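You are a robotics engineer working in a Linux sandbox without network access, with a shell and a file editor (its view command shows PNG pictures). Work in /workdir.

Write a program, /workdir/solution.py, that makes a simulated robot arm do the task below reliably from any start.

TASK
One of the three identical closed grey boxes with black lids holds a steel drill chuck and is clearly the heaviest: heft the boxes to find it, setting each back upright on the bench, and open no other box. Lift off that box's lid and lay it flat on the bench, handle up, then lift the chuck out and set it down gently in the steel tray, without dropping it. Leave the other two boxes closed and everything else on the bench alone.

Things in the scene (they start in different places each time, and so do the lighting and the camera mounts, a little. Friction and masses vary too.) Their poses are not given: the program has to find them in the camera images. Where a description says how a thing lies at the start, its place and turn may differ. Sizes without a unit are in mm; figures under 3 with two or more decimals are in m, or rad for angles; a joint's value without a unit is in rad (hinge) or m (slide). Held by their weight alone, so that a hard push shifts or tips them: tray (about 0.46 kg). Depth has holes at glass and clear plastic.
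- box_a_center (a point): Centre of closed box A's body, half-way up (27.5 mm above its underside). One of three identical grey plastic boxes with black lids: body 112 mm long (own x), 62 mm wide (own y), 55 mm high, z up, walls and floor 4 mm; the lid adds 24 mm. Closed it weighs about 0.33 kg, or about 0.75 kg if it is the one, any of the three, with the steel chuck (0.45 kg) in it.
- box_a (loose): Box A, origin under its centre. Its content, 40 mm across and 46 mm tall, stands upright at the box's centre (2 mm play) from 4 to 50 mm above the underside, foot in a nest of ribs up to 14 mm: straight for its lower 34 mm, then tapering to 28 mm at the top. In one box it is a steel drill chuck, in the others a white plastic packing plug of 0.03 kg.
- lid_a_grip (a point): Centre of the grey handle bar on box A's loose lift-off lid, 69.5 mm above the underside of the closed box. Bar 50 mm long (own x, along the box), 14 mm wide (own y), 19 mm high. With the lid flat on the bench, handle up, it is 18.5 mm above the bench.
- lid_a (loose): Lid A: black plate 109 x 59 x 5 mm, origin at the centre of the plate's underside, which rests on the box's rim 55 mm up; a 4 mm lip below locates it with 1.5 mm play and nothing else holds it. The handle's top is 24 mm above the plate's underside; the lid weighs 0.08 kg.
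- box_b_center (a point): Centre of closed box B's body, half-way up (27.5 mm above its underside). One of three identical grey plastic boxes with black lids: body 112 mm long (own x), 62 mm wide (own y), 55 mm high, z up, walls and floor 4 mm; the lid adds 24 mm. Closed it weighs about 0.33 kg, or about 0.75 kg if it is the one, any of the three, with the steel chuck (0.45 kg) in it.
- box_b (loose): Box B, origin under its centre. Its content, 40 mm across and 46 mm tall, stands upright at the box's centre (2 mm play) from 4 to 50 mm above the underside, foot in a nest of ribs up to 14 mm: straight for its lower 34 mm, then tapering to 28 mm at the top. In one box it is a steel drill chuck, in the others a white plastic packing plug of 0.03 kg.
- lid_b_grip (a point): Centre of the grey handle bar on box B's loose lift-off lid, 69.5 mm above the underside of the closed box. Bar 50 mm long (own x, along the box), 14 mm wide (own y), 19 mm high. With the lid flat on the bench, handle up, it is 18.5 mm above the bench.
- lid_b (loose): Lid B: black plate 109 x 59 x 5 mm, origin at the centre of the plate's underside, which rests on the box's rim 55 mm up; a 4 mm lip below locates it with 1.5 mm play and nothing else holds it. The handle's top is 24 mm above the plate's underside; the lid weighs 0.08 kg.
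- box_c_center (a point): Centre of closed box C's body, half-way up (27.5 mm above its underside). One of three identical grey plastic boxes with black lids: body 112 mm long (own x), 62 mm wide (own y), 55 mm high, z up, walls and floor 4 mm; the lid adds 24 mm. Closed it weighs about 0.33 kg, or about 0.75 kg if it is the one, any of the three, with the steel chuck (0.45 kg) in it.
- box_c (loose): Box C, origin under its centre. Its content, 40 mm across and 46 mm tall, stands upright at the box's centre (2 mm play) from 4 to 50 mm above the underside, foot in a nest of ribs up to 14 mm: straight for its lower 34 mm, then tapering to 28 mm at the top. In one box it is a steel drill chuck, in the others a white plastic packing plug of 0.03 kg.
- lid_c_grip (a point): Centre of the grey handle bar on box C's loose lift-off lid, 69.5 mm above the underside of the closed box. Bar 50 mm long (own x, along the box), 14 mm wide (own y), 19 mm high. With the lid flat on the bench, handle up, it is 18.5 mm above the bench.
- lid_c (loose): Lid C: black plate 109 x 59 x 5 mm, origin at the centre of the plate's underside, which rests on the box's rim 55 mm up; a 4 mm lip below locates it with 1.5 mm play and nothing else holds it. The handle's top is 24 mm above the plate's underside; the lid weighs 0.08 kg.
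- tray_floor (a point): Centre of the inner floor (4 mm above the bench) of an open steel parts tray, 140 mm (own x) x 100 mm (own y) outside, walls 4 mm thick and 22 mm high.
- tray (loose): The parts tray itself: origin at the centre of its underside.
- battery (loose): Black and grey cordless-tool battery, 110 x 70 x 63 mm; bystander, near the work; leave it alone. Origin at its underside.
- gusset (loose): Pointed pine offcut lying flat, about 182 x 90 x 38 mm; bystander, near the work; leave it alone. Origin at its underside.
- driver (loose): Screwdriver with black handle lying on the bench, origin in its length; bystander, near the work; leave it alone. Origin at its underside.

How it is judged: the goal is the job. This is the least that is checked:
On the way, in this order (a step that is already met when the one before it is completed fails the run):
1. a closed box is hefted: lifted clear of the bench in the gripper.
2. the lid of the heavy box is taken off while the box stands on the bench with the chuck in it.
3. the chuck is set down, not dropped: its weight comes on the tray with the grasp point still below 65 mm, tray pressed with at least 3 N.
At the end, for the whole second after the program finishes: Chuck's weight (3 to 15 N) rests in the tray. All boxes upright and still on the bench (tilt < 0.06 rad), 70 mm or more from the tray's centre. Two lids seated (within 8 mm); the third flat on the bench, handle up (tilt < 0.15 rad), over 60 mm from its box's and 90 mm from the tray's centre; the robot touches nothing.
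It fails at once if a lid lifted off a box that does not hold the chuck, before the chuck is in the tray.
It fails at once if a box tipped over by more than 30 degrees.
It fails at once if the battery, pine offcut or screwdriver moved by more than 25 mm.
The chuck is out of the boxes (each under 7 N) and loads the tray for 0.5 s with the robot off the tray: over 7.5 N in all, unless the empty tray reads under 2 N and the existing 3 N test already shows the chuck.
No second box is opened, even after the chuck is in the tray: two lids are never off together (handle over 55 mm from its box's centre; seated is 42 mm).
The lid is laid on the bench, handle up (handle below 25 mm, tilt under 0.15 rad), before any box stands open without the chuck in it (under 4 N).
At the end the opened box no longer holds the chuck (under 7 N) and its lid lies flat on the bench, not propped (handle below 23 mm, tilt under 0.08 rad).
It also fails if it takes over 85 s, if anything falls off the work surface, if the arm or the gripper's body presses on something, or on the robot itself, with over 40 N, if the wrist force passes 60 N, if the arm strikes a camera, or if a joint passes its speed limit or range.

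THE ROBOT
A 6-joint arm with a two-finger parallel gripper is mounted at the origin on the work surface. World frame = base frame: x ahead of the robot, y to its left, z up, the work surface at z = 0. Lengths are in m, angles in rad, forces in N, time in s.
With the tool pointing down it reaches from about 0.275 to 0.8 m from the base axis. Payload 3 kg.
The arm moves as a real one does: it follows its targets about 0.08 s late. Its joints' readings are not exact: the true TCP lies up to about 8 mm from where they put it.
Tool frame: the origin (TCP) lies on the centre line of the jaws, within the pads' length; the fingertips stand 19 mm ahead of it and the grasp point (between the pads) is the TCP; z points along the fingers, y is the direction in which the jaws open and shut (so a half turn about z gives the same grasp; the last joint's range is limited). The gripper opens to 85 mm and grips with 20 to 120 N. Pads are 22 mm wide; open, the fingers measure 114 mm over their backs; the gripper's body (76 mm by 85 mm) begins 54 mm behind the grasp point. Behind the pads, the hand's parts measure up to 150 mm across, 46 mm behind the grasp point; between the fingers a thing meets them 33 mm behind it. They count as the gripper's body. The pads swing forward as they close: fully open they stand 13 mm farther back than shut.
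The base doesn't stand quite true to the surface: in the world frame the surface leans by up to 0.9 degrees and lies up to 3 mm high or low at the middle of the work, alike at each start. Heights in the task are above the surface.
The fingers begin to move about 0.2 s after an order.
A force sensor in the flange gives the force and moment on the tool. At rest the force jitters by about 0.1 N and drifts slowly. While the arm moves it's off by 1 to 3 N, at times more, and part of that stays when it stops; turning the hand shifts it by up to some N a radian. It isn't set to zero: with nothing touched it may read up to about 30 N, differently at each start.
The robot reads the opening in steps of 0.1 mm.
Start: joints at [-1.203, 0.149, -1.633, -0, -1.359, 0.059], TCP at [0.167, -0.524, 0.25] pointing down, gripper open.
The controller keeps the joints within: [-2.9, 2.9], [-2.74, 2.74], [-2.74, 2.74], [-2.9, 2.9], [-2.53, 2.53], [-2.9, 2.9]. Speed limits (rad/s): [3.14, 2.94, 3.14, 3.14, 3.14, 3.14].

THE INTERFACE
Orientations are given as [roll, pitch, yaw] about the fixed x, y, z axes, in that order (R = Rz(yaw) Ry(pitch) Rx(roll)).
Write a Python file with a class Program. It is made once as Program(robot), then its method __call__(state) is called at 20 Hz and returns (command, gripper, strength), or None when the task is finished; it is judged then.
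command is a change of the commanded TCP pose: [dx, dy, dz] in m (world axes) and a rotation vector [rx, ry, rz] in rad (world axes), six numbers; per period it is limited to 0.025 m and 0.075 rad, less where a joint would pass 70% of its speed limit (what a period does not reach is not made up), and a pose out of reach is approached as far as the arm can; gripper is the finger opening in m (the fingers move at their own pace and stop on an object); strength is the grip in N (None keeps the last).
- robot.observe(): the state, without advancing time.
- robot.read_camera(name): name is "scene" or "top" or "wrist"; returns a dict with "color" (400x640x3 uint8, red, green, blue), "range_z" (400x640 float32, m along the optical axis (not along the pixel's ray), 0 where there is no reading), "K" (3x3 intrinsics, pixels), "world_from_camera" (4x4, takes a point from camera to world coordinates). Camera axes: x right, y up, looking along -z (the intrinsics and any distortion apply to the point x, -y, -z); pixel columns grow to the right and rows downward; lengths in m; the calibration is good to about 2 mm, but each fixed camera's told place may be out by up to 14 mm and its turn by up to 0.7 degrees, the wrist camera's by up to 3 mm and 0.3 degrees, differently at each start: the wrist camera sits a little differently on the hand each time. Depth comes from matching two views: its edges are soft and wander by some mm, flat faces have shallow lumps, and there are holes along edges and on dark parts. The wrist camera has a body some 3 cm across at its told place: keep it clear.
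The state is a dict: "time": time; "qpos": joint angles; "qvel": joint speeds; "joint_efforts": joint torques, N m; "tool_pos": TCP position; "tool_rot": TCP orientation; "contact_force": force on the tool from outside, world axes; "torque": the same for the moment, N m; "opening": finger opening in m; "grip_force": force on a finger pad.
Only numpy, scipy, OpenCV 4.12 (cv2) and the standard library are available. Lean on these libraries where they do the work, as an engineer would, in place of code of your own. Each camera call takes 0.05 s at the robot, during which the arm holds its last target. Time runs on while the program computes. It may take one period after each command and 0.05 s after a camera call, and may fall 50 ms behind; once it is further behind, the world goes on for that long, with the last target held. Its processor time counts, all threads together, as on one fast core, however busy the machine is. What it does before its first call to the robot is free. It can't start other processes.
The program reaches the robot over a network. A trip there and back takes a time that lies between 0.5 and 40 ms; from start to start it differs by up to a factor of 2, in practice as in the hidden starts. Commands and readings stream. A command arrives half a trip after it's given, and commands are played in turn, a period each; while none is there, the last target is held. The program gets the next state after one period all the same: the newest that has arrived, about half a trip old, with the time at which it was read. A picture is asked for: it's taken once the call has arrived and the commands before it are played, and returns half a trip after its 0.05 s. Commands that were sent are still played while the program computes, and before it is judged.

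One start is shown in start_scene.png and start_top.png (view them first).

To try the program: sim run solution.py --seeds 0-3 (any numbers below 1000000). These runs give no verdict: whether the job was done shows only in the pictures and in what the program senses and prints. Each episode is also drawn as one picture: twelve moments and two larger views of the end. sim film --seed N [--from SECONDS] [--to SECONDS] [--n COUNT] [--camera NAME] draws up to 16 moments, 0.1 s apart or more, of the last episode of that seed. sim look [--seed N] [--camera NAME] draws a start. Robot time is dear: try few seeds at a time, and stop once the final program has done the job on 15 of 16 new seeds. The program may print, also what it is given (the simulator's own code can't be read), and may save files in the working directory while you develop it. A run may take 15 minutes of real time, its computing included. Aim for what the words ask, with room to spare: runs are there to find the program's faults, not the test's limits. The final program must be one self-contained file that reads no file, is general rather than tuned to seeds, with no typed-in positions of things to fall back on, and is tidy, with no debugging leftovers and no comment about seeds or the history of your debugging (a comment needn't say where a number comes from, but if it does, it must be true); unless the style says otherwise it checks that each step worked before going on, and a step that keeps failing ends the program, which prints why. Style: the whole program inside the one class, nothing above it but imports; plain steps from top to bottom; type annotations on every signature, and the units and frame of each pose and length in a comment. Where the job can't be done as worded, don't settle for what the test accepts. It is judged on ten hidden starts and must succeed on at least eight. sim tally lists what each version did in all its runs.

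View /workdir/start_scene.png

View /workdir/start_top.png

```bash
cd /workdir; ls -la; sim --help; sim run --help; sim look --help; sim film --help; python3 -V; nproc
```

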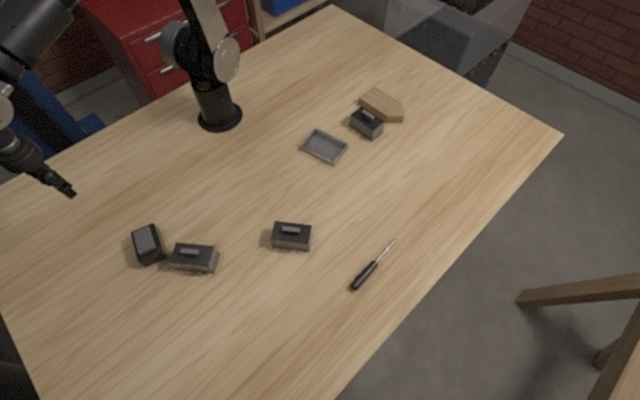

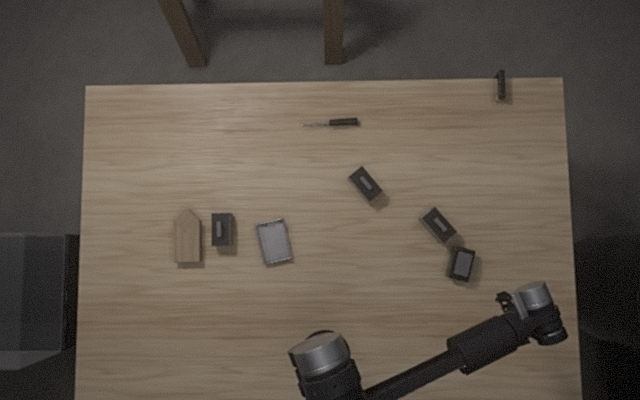

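```text
total 672
drwxr-xr-x  3 agent agent   4096 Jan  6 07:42 .
drwxr-xr-x 23 root  root    4096 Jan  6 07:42 ..
drwxr-xr-x  2 agent agent   4096 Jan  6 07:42 pics
-rw-r--r--  1 agent agent 323771 Jan  1  1970 start_scene.png
-rw-r--r--  1 agent agent 347092 Jan  1  1970 start_top.png
usage: sim [-h] {run,look,film,tally} ...

positional arguments:
  {run,look,film,tally}

options:
  -h, --help            show this help message and exit
usage: sim run [-h] [--seeds SEEDS] [--film] program

positional arguments:
  program

options:
  -h, --help     show this help message and exit
  --seeds SEEDS
  --film
usage: sim look [-h] [--seed SEED] [--camera CAMERA]

options:
  -h, --help       show this help message and exit
  --seed SEED
  --camera CAMERA
usage: sim film [-h] [--seed SEED] [--from START] [--to STOP] [--n N]
                [--camera CAMERA]

options:
  -h, --help       show this help message and exit
  --seed SEED
  --from START
  --to STOP
  --n N
  --camera CAMERA
Python 3.13.15
4
```

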